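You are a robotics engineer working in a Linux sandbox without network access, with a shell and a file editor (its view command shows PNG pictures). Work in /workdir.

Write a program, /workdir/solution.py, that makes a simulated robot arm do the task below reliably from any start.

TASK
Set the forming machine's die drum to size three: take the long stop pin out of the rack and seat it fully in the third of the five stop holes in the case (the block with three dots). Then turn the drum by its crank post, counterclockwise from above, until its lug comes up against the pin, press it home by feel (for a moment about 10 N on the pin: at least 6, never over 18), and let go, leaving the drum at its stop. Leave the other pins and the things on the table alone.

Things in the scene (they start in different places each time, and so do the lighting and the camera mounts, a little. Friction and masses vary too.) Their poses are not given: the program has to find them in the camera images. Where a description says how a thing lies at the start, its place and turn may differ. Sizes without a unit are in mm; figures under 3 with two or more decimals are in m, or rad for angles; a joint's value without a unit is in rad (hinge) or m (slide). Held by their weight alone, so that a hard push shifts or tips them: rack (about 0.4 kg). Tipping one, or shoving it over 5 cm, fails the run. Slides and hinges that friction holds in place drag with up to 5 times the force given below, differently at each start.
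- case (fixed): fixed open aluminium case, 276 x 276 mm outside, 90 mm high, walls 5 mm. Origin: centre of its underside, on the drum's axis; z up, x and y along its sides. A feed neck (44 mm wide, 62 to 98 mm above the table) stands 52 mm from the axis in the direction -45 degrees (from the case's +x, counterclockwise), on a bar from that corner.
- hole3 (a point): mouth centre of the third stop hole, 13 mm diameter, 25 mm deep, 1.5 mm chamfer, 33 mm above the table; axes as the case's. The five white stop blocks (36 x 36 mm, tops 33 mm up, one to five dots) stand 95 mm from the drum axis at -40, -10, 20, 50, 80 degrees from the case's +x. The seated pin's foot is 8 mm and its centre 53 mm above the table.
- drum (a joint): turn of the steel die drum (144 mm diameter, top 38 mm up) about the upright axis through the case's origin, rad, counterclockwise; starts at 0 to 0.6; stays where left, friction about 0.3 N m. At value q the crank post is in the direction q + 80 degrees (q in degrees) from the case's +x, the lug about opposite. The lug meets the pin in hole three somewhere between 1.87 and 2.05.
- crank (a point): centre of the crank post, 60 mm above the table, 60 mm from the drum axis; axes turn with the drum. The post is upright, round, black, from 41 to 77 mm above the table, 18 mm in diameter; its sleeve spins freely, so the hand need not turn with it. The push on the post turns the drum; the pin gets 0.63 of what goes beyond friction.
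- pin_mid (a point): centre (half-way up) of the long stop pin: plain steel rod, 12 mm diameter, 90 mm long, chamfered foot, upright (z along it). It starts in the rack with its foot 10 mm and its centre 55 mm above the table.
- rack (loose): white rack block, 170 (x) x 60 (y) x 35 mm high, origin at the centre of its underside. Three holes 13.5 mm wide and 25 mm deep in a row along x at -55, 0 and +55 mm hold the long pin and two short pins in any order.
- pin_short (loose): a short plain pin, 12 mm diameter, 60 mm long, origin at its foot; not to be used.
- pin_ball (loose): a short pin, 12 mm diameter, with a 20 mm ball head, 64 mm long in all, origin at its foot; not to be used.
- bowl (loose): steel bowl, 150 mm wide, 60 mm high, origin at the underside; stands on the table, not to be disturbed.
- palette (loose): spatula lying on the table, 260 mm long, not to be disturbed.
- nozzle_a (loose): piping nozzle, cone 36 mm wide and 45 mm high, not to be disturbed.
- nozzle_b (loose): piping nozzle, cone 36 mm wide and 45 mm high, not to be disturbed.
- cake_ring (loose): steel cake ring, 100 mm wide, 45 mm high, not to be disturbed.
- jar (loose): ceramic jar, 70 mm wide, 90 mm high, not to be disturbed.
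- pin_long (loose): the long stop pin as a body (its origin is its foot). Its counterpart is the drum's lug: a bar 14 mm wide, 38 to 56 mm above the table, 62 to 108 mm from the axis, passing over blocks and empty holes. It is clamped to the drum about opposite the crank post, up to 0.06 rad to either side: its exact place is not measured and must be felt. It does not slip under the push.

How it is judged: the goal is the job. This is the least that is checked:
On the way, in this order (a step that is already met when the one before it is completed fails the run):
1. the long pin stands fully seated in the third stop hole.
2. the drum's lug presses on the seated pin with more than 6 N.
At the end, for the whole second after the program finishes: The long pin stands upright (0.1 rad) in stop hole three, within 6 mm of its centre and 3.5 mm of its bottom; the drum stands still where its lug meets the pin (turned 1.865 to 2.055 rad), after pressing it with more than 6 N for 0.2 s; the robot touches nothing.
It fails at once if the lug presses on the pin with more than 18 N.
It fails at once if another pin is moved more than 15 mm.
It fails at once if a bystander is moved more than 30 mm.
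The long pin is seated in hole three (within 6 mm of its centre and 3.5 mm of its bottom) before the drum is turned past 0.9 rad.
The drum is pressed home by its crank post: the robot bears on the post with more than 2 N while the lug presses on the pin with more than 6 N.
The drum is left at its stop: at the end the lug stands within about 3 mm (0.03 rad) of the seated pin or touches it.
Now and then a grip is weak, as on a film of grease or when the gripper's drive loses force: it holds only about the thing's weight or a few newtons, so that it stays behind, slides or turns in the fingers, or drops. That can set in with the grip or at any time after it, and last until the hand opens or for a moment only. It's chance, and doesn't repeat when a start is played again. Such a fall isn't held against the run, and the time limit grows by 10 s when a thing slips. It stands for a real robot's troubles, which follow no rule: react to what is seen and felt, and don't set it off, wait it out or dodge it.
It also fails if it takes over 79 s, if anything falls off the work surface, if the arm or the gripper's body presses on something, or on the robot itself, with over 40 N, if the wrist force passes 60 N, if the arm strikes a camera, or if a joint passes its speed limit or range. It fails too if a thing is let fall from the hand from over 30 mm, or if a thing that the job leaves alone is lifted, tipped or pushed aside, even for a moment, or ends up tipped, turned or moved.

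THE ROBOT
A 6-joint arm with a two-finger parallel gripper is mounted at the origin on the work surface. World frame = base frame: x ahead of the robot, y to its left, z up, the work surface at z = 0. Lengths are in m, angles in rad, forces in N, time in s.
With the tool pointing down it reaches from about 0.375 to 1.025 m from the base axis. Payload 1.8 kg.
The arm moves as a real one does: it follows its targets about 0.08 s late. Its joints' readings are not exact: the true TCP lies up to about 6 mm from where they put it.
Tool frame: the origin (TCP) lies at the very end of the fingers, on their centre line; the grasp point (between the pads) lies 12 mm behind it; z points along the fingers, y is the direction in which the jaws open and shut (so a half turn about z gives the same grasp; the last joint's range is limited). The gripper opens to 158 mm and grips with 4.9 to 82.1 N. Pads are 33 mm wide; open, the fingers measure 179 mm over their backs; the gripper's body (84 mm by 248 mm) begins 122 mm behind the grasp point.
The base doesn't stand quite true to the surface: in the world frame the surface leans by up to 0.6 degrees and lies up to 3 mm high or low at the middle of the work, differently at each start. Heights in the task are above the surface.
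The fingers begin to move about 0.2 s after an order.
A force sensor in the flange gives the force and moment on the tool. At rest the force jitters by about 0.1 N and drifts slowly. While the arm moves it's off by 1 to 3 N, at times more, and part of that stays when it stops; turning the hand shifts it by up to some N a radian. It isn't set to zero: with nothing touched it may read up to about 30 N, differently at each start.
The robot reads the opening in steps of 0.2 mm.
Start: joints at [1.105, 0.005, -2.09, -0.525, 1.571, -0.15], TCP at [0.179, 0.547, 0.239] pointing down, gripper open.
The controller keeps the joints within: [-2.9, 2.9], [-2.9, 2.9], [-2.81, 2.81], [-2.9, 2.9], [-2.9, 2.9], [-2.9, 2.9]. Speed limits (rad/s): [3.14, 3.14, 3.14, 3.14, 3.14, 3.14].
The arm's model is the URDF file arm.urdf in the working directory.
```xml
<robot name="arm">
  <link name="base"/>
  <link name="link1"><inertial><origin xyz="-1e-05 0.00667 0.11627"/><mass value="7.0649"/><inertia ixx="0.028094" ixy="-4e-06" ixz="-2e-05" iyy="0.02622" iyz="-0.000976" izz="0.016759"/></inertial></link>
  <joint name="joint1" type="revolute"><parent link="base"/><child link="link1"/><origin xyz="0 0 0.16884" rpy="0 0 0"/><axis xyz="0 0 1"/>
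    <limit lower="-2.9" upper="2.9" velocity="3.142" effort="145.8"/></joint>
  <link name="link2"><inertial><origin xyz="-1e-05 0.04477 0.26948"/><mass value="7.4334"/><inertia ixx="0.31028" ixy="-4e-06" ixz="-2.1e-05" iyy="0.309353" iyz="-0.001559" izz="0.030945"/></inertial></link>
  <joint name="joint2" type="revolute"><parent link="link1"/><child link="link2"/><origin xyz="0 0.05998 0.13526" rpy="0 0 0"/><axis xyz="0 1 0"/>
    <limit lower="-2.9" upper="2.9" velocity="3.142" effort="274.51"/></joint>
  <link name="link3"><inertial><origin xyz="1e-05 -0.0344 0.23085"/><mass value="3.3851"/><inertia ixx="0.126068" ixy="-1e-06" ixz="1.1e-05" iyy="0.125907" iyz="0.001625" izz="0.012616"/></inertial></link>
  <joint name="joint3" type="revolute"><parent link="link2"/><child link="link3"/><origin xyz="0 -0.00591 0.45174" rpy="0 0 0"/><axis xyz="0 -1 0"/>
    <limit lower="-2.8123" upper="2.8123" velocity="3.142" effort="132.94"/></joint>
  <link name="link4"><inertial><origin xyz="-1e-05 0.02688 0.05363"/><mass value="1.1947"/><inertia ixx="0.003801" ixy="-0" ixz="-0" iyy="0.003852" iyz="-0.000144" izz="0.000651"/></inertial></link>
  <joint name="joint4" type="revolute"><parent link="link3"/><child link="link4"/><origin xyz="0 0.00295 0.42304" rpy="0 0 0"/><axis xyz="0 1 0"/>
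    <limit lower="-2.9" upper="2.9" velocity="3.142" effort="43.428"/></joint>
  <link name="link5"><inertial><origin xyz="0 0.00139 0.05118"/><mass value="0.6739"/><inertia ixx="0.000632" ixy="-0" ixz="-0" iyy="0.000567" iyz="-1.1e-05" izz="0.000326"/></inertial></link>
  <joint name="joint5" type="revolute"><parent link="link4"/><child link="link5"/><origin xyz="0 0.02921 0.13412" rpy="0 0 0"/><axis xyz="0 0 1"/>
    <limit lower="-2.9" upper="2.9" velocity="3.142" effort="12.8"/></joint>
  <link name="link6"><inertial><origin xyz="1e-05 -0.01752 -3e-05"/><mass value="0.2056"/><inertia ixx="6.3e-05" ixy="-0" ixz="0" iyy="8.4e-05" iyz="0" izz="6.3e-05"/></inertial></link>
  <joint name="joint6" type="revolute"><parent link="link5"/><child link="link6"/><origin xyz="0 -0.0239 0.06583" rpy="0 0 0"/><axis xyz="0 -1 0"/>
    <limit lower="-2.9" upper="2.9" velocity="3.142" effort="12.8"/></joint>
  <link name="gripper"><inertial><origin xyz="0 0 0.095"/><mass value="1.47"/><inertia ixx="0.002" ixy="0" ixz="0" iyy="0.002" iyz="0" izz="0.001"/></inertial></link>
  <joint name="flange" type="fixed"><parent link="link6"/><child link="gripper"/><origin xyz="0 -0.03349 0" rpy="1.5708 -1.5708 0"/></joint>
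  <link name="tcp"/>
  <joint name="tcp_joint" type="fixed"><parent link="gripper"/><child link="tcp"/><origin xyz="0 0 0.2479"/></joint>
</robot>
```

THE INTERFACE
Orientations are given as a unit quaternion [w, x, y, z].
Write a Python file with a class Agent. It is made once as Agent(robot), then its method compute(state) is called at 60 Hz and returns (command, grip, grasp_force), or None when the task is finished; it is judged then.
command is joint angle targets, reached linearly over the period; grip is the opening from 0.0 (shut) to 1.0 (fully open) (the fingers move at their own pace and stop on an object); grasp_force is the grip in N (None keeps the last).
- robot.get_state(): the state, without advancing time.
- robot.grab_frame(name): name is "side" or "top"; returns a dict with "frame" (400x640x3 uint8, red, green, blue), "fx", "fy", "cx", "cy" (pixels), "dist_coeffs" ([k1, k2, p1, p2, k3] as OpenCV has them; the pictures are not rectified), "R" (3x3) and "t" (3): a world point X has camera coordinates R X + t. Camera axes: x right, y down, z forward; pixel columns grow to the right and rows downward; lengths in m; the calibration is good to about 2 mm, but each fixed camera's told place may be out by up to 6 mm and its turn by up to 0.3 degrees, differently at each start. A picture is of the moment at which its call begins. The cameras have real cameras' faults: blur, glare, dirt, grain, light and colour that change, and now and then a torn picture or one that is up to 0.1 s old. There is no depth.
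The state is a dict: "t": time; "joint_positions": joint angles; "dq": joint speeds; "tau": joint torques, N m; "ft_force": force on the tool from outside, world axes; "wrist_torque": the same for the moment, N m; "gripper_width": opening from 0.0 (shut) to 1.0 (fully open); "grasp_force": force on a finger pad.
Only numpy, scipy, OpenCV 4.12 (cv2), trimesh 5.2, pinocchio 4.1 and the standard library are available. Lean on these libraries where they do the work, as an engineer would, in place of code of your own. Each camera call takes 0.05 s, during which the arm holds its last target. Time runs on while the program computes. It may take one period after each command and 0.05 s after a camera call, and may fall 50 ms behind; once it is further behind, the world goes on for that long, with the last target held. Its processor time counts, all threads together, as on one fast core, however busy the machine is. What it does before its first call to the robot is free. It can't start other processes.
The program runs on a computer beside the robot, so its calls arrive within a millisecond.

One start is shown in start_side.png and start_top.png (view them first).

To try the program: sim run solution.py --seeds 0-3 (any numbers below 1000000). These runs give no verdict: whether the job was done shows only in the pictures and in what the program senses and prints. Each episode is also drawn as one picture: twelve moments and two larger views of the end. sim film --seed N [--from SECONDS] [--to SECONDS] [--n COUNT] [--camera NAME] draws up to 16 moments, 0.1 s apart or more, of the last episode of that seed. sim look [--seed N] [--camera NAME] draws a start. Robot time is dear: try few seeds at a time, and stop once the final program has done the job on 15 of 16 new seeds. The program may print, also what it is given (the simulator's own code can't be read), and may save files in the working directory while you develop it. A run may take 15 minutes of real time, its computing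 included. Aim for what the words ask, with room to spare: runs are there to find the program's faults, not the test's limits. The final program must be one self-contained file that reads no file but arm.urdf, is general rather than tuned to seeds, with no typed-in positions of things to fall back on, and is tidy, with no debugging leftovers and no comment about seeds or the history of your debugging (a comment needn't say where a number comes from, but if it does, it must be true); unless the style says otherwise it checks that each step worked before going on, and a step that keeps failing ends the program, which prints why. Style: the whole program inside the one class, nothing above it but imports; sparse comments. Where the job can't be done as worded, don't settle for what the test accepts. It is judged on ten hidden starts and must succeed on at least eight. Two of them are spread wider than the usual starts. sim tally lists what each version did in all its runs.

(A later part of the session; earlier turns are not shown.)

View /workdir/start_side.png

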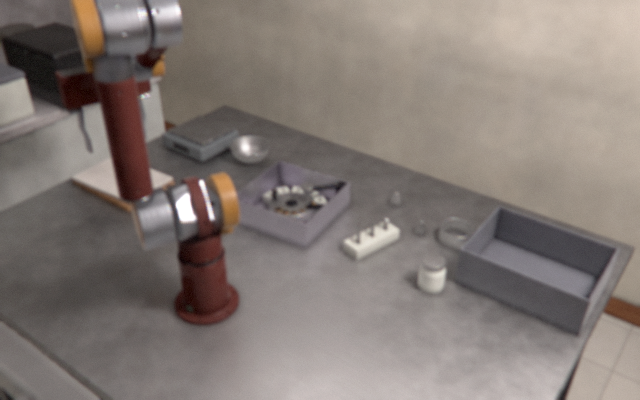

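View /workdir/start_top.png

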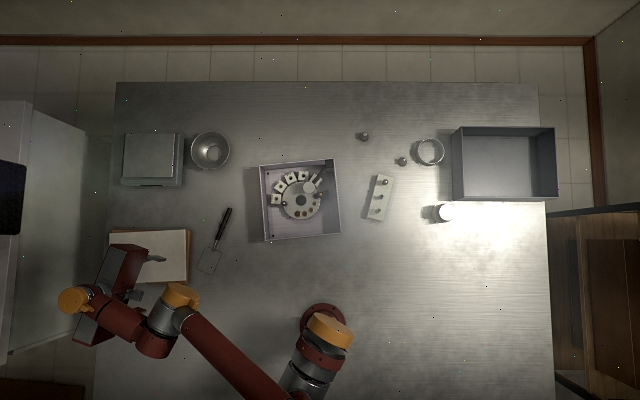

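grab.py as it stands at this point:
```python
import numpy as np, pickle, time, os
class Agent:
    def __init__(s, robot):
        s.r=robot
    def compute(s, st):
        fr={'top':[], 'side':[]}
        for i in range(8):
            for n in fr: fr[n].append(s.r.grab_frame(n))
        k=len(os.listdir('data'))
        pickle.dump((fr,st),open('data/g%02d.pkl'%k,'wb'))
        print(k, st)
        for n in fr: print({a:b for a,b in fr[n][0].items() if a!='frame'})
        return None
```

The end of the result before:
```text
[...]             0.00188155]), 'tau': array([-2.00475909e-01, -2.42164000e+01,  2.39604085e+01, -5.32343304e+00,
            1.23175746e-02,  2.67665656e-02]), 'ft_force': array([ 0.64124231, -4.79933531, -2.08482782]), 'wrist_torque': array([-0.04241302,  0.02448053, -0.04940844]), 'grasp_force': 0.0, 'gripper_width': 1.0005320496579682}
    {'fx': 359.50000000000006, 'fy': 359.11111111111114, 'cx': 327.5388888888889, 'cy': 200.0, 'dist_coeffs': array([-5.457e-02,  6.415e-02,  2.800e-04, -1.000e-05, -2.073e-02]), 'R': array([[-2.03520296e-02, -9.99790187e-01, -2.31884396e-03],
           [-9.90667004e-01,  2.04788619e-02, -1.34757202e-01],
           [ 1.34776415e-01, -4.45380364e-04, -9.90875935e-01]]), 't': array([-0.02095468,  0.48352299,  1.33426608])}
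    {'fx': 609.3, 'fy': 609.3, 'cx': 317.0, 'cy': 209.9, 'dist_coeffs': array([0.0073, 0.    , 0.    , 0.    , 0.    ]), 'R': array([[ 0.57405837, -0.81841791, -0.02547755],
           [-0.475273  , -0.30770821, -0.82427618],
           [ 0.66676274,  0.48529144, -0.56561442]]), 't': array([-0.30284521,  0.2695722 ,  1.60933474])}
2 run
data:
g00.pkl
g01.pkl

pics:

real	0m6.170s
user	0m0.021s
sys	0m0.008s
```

```bash
cd /workdir; sim run grab.py --seeds 2-11 | grep seed; cat > v.py <<'E'
import pickle,cv2,numpy as np,glob
fs=sorted(glob.glob('data/g*.pkl'))
for n in ('top','side'):
    ims=[pickle.load(open(f,'rb'))[0][n][0]['frame'][...,::-1] for f in fs[:12]]
    cv2.imwrite(f'pics/all_{n}.png',np.vstack([np.hstack(ims[i:i+3]) for i in range(0,12,3)]))
E
python v.py
```

View /workdir/pics/all_top.png

View /workdir/pics/all_side.png

```text
seed 2: ran (2.1 s)
seed 3: ran (2.1 s)
seed 4: ran (2.1 s)
seed 5: ran (2.1 s)
seed 6: ran (2.1 s)
seed 7: ran (2.1 s)
seed 8: ran (2.1 s)
seed 9: ran (2.1 s)
seed 10: ran (2.1 s)
seed 11: ran (2.1 s)
```

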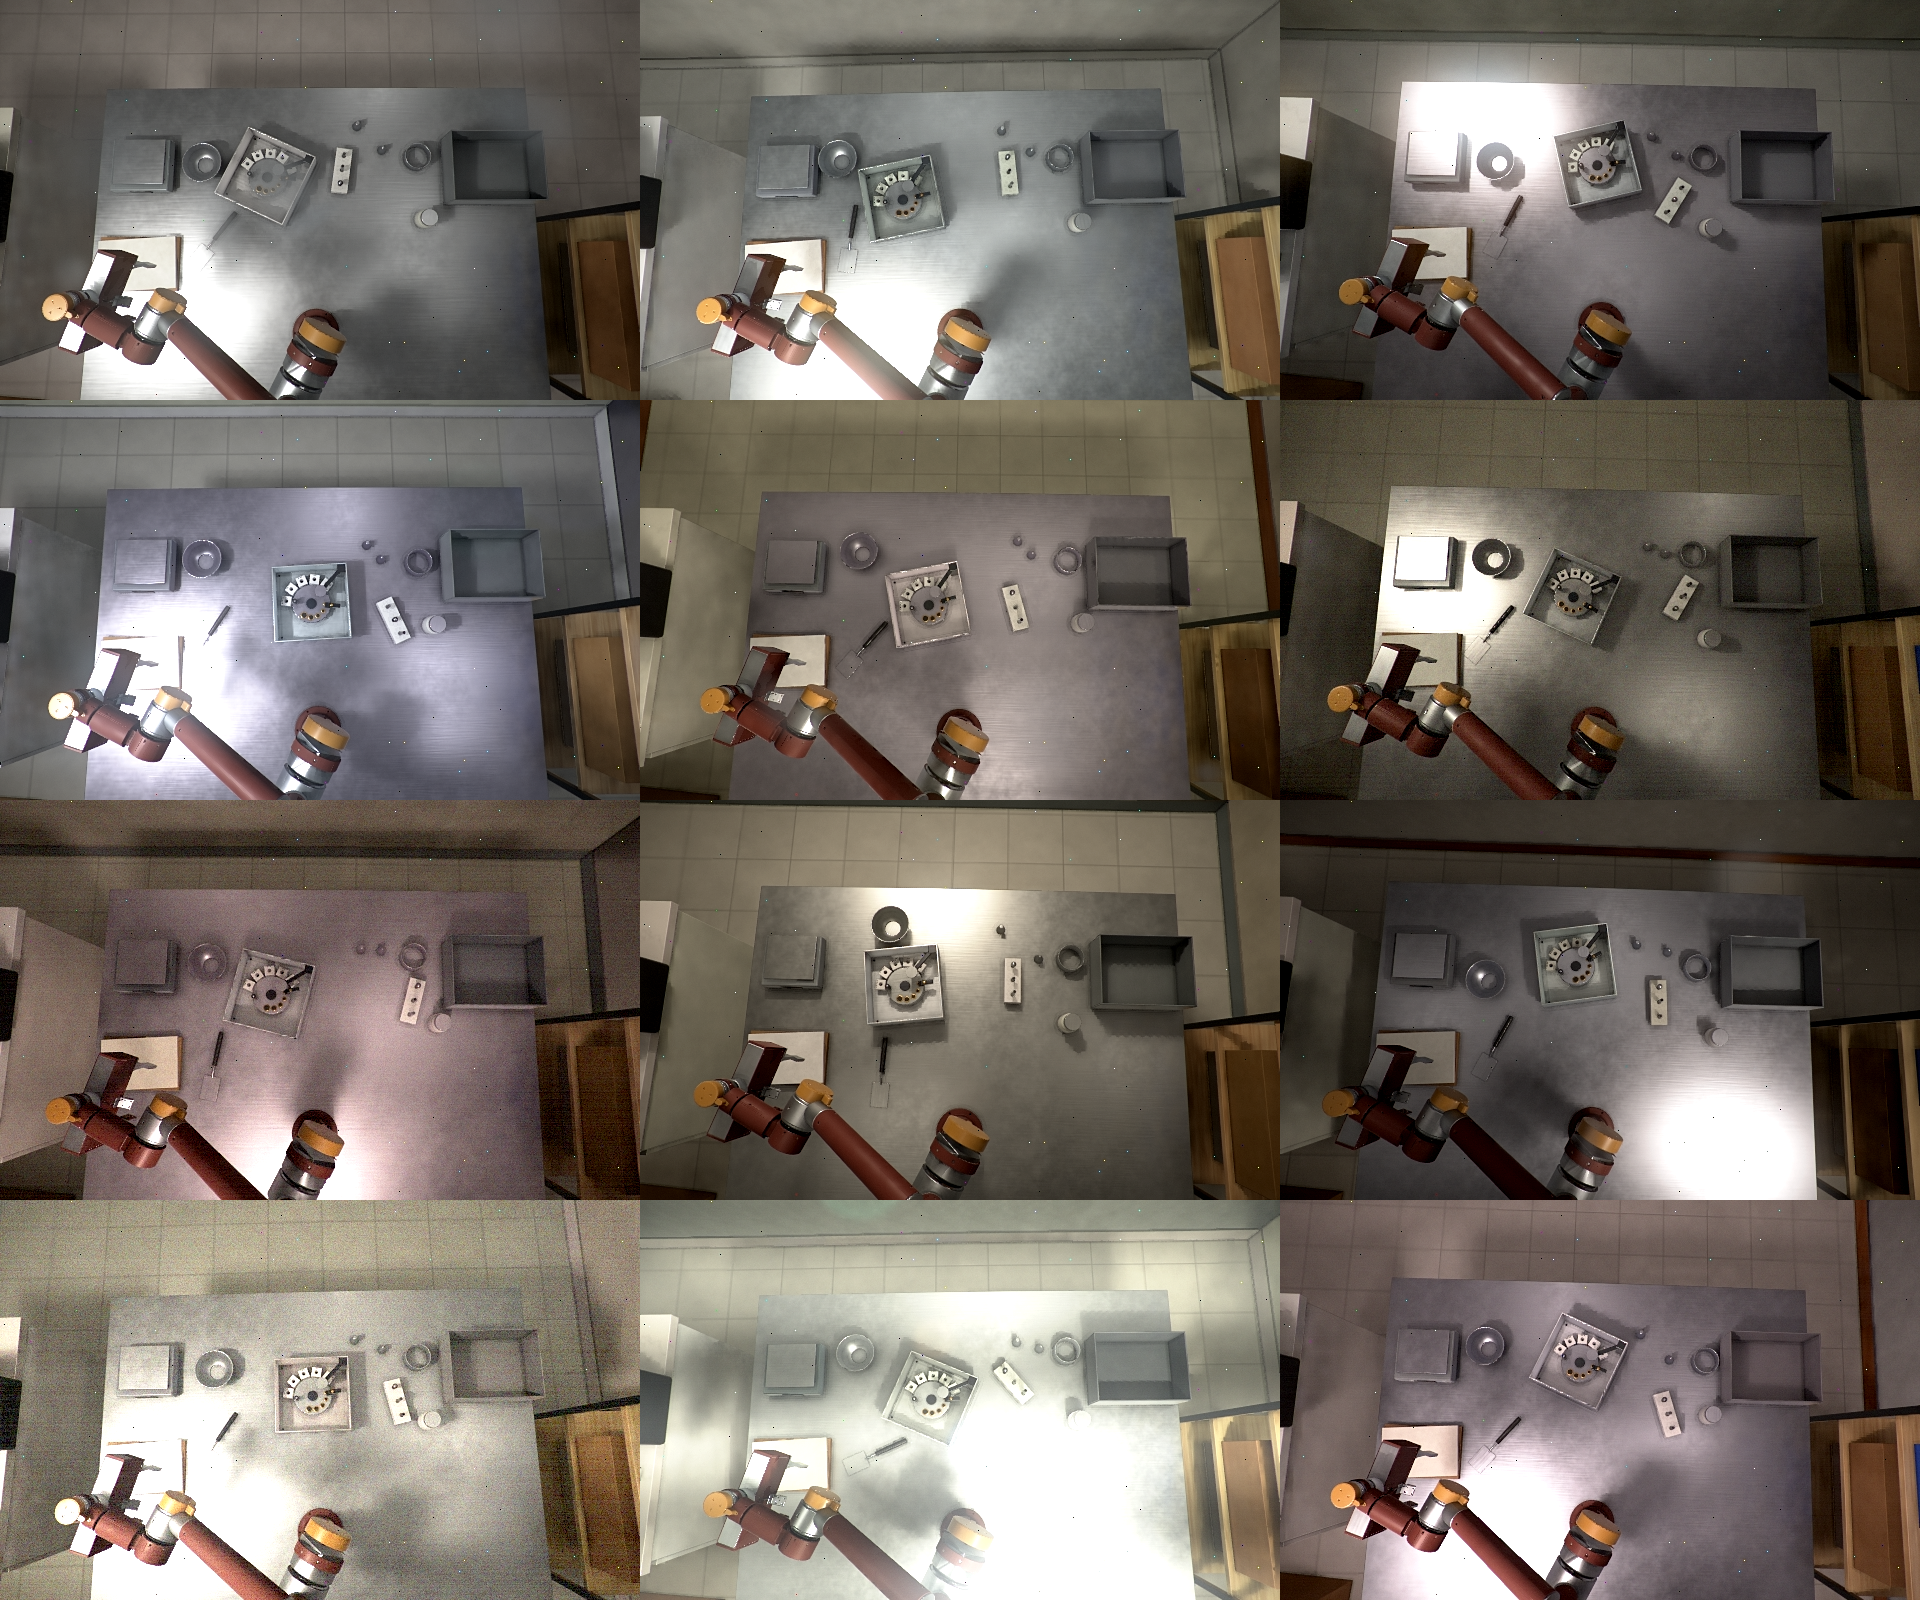

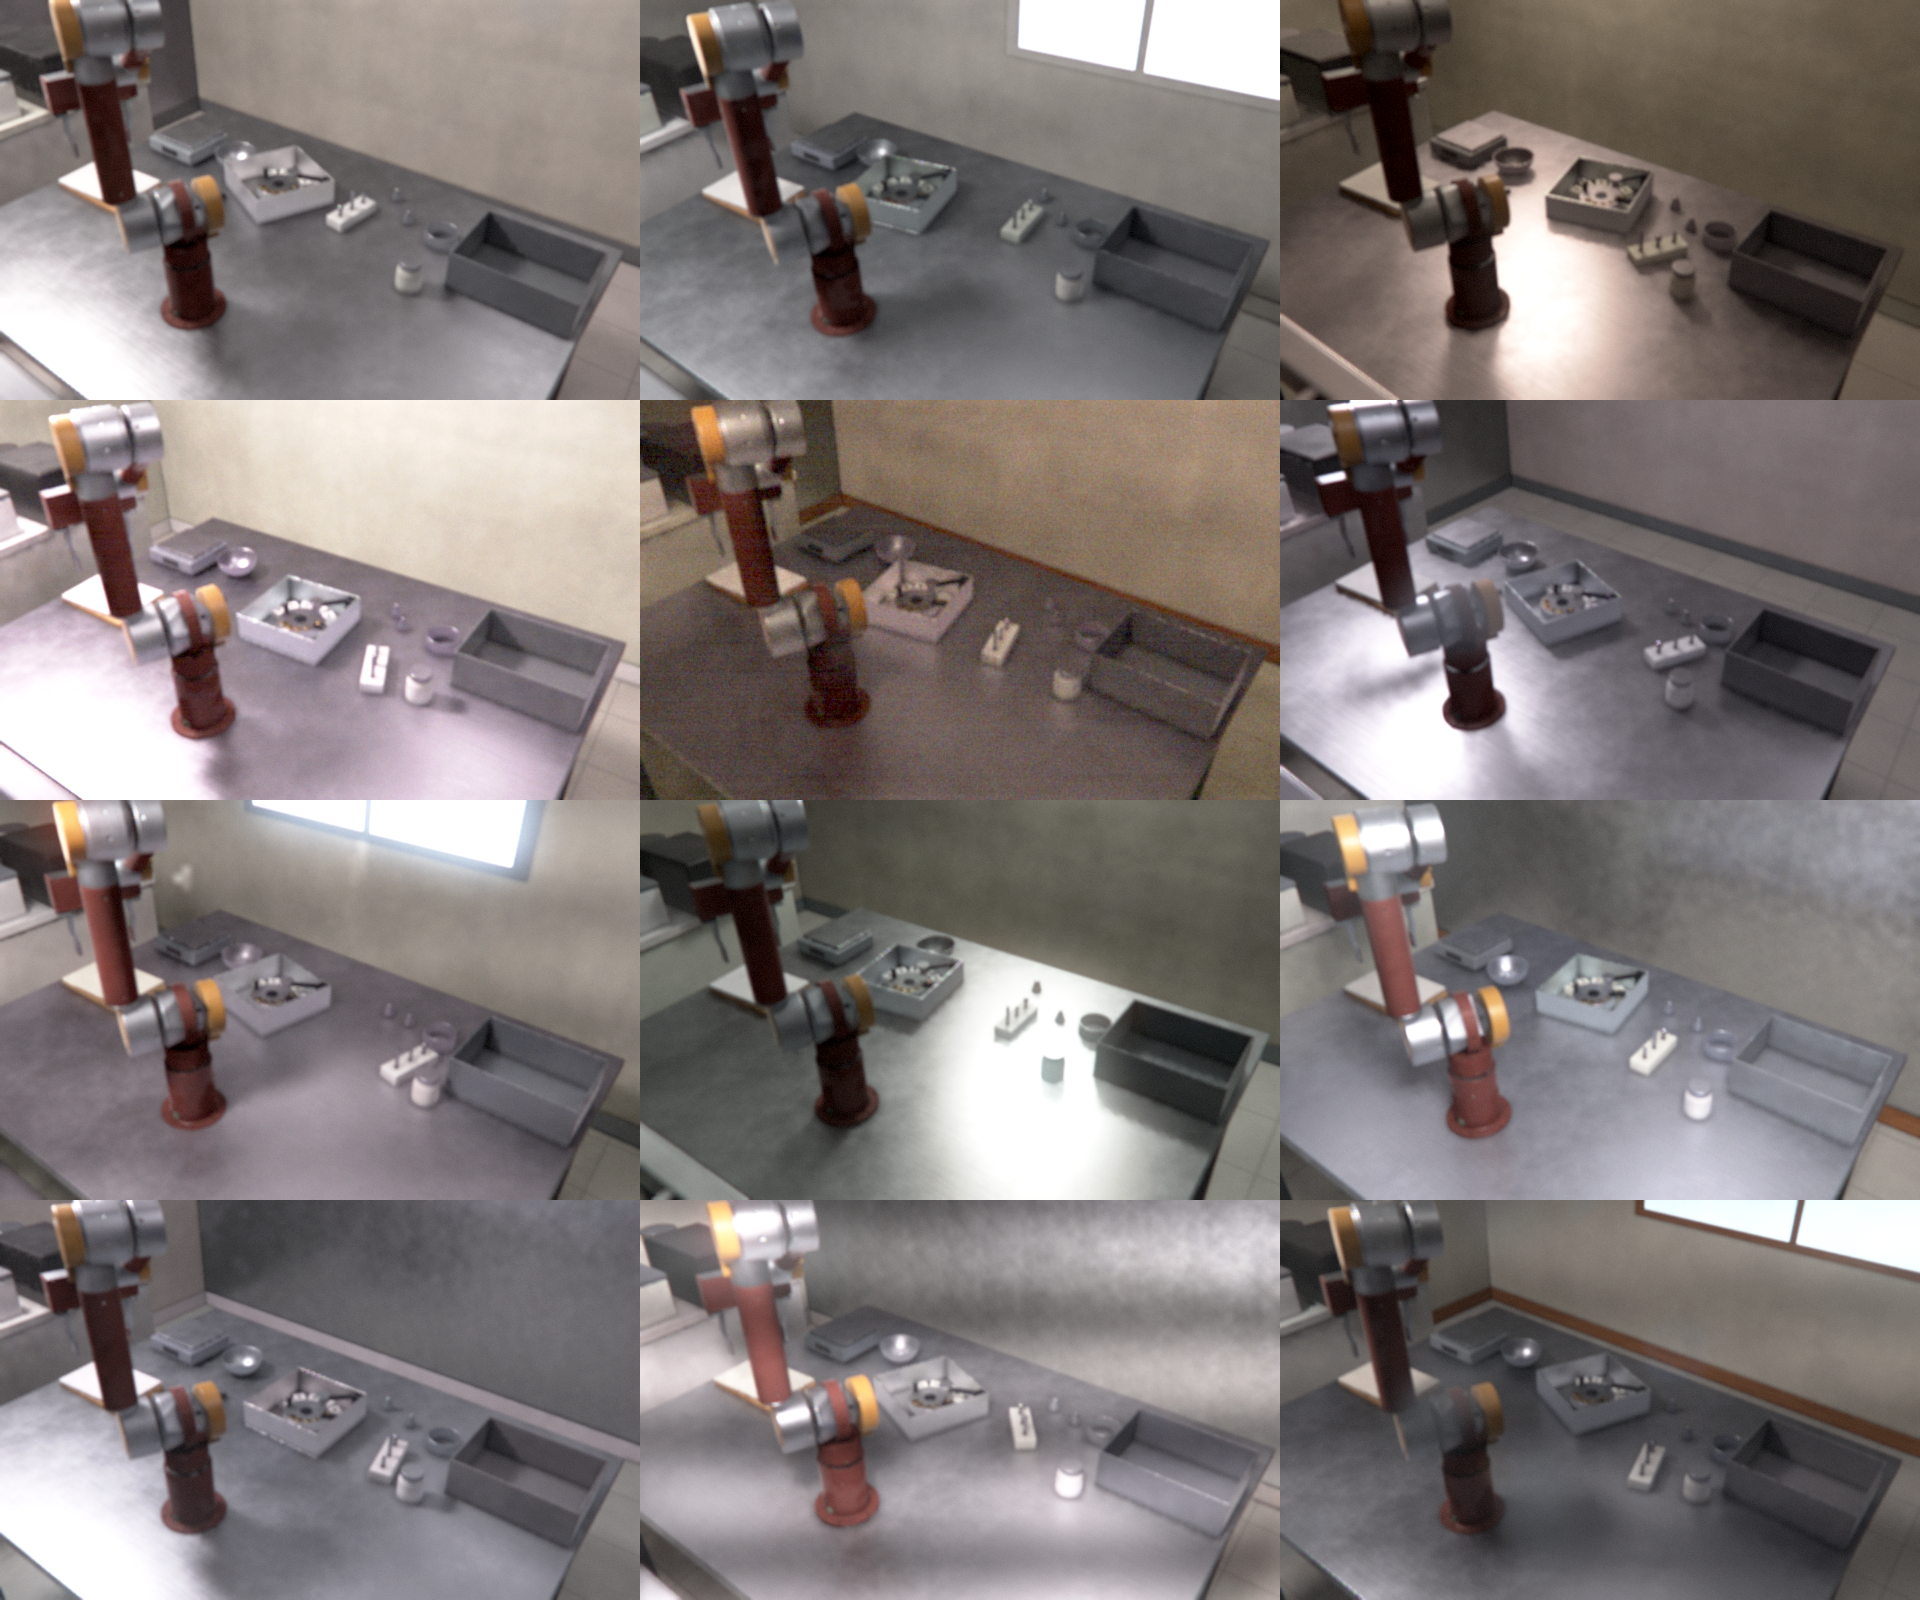

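```bash
cd /workdir; cat > v.py <<'E'
import pickle,cv2,numpy as np,glob
fs=sorted(glob.glob('data/g*.pkl'))
def avg(f,n): return np.mean([x['frame'] for x in pickle.load(open(f,'rb'))[0][n]],0)[...,::-1].astype(np.uint8)
for n,b in (('top',(110,260,200,450)),('side',(130,300,210,460))):
    ims=[cv2.resize(avg(f,n)[b[0]:b[1],b[2]:b[3]],None,fx=4,fy=4,interpolation=cv2.INTER_CUBIC) for f in fs[:12]]
    for k in (0,1):
        cv2.imwrite(f'pics/z_{n}{k}.png',np.vstack([np.hstack(ims[i:i+2]) for i in range(6*k,6*k+6,2)]))
E
python v.py
```

View /workdir/pics/z_top0.png

View /workdir/pics/z_side0.png

View /workdir/pics/z_top1.png

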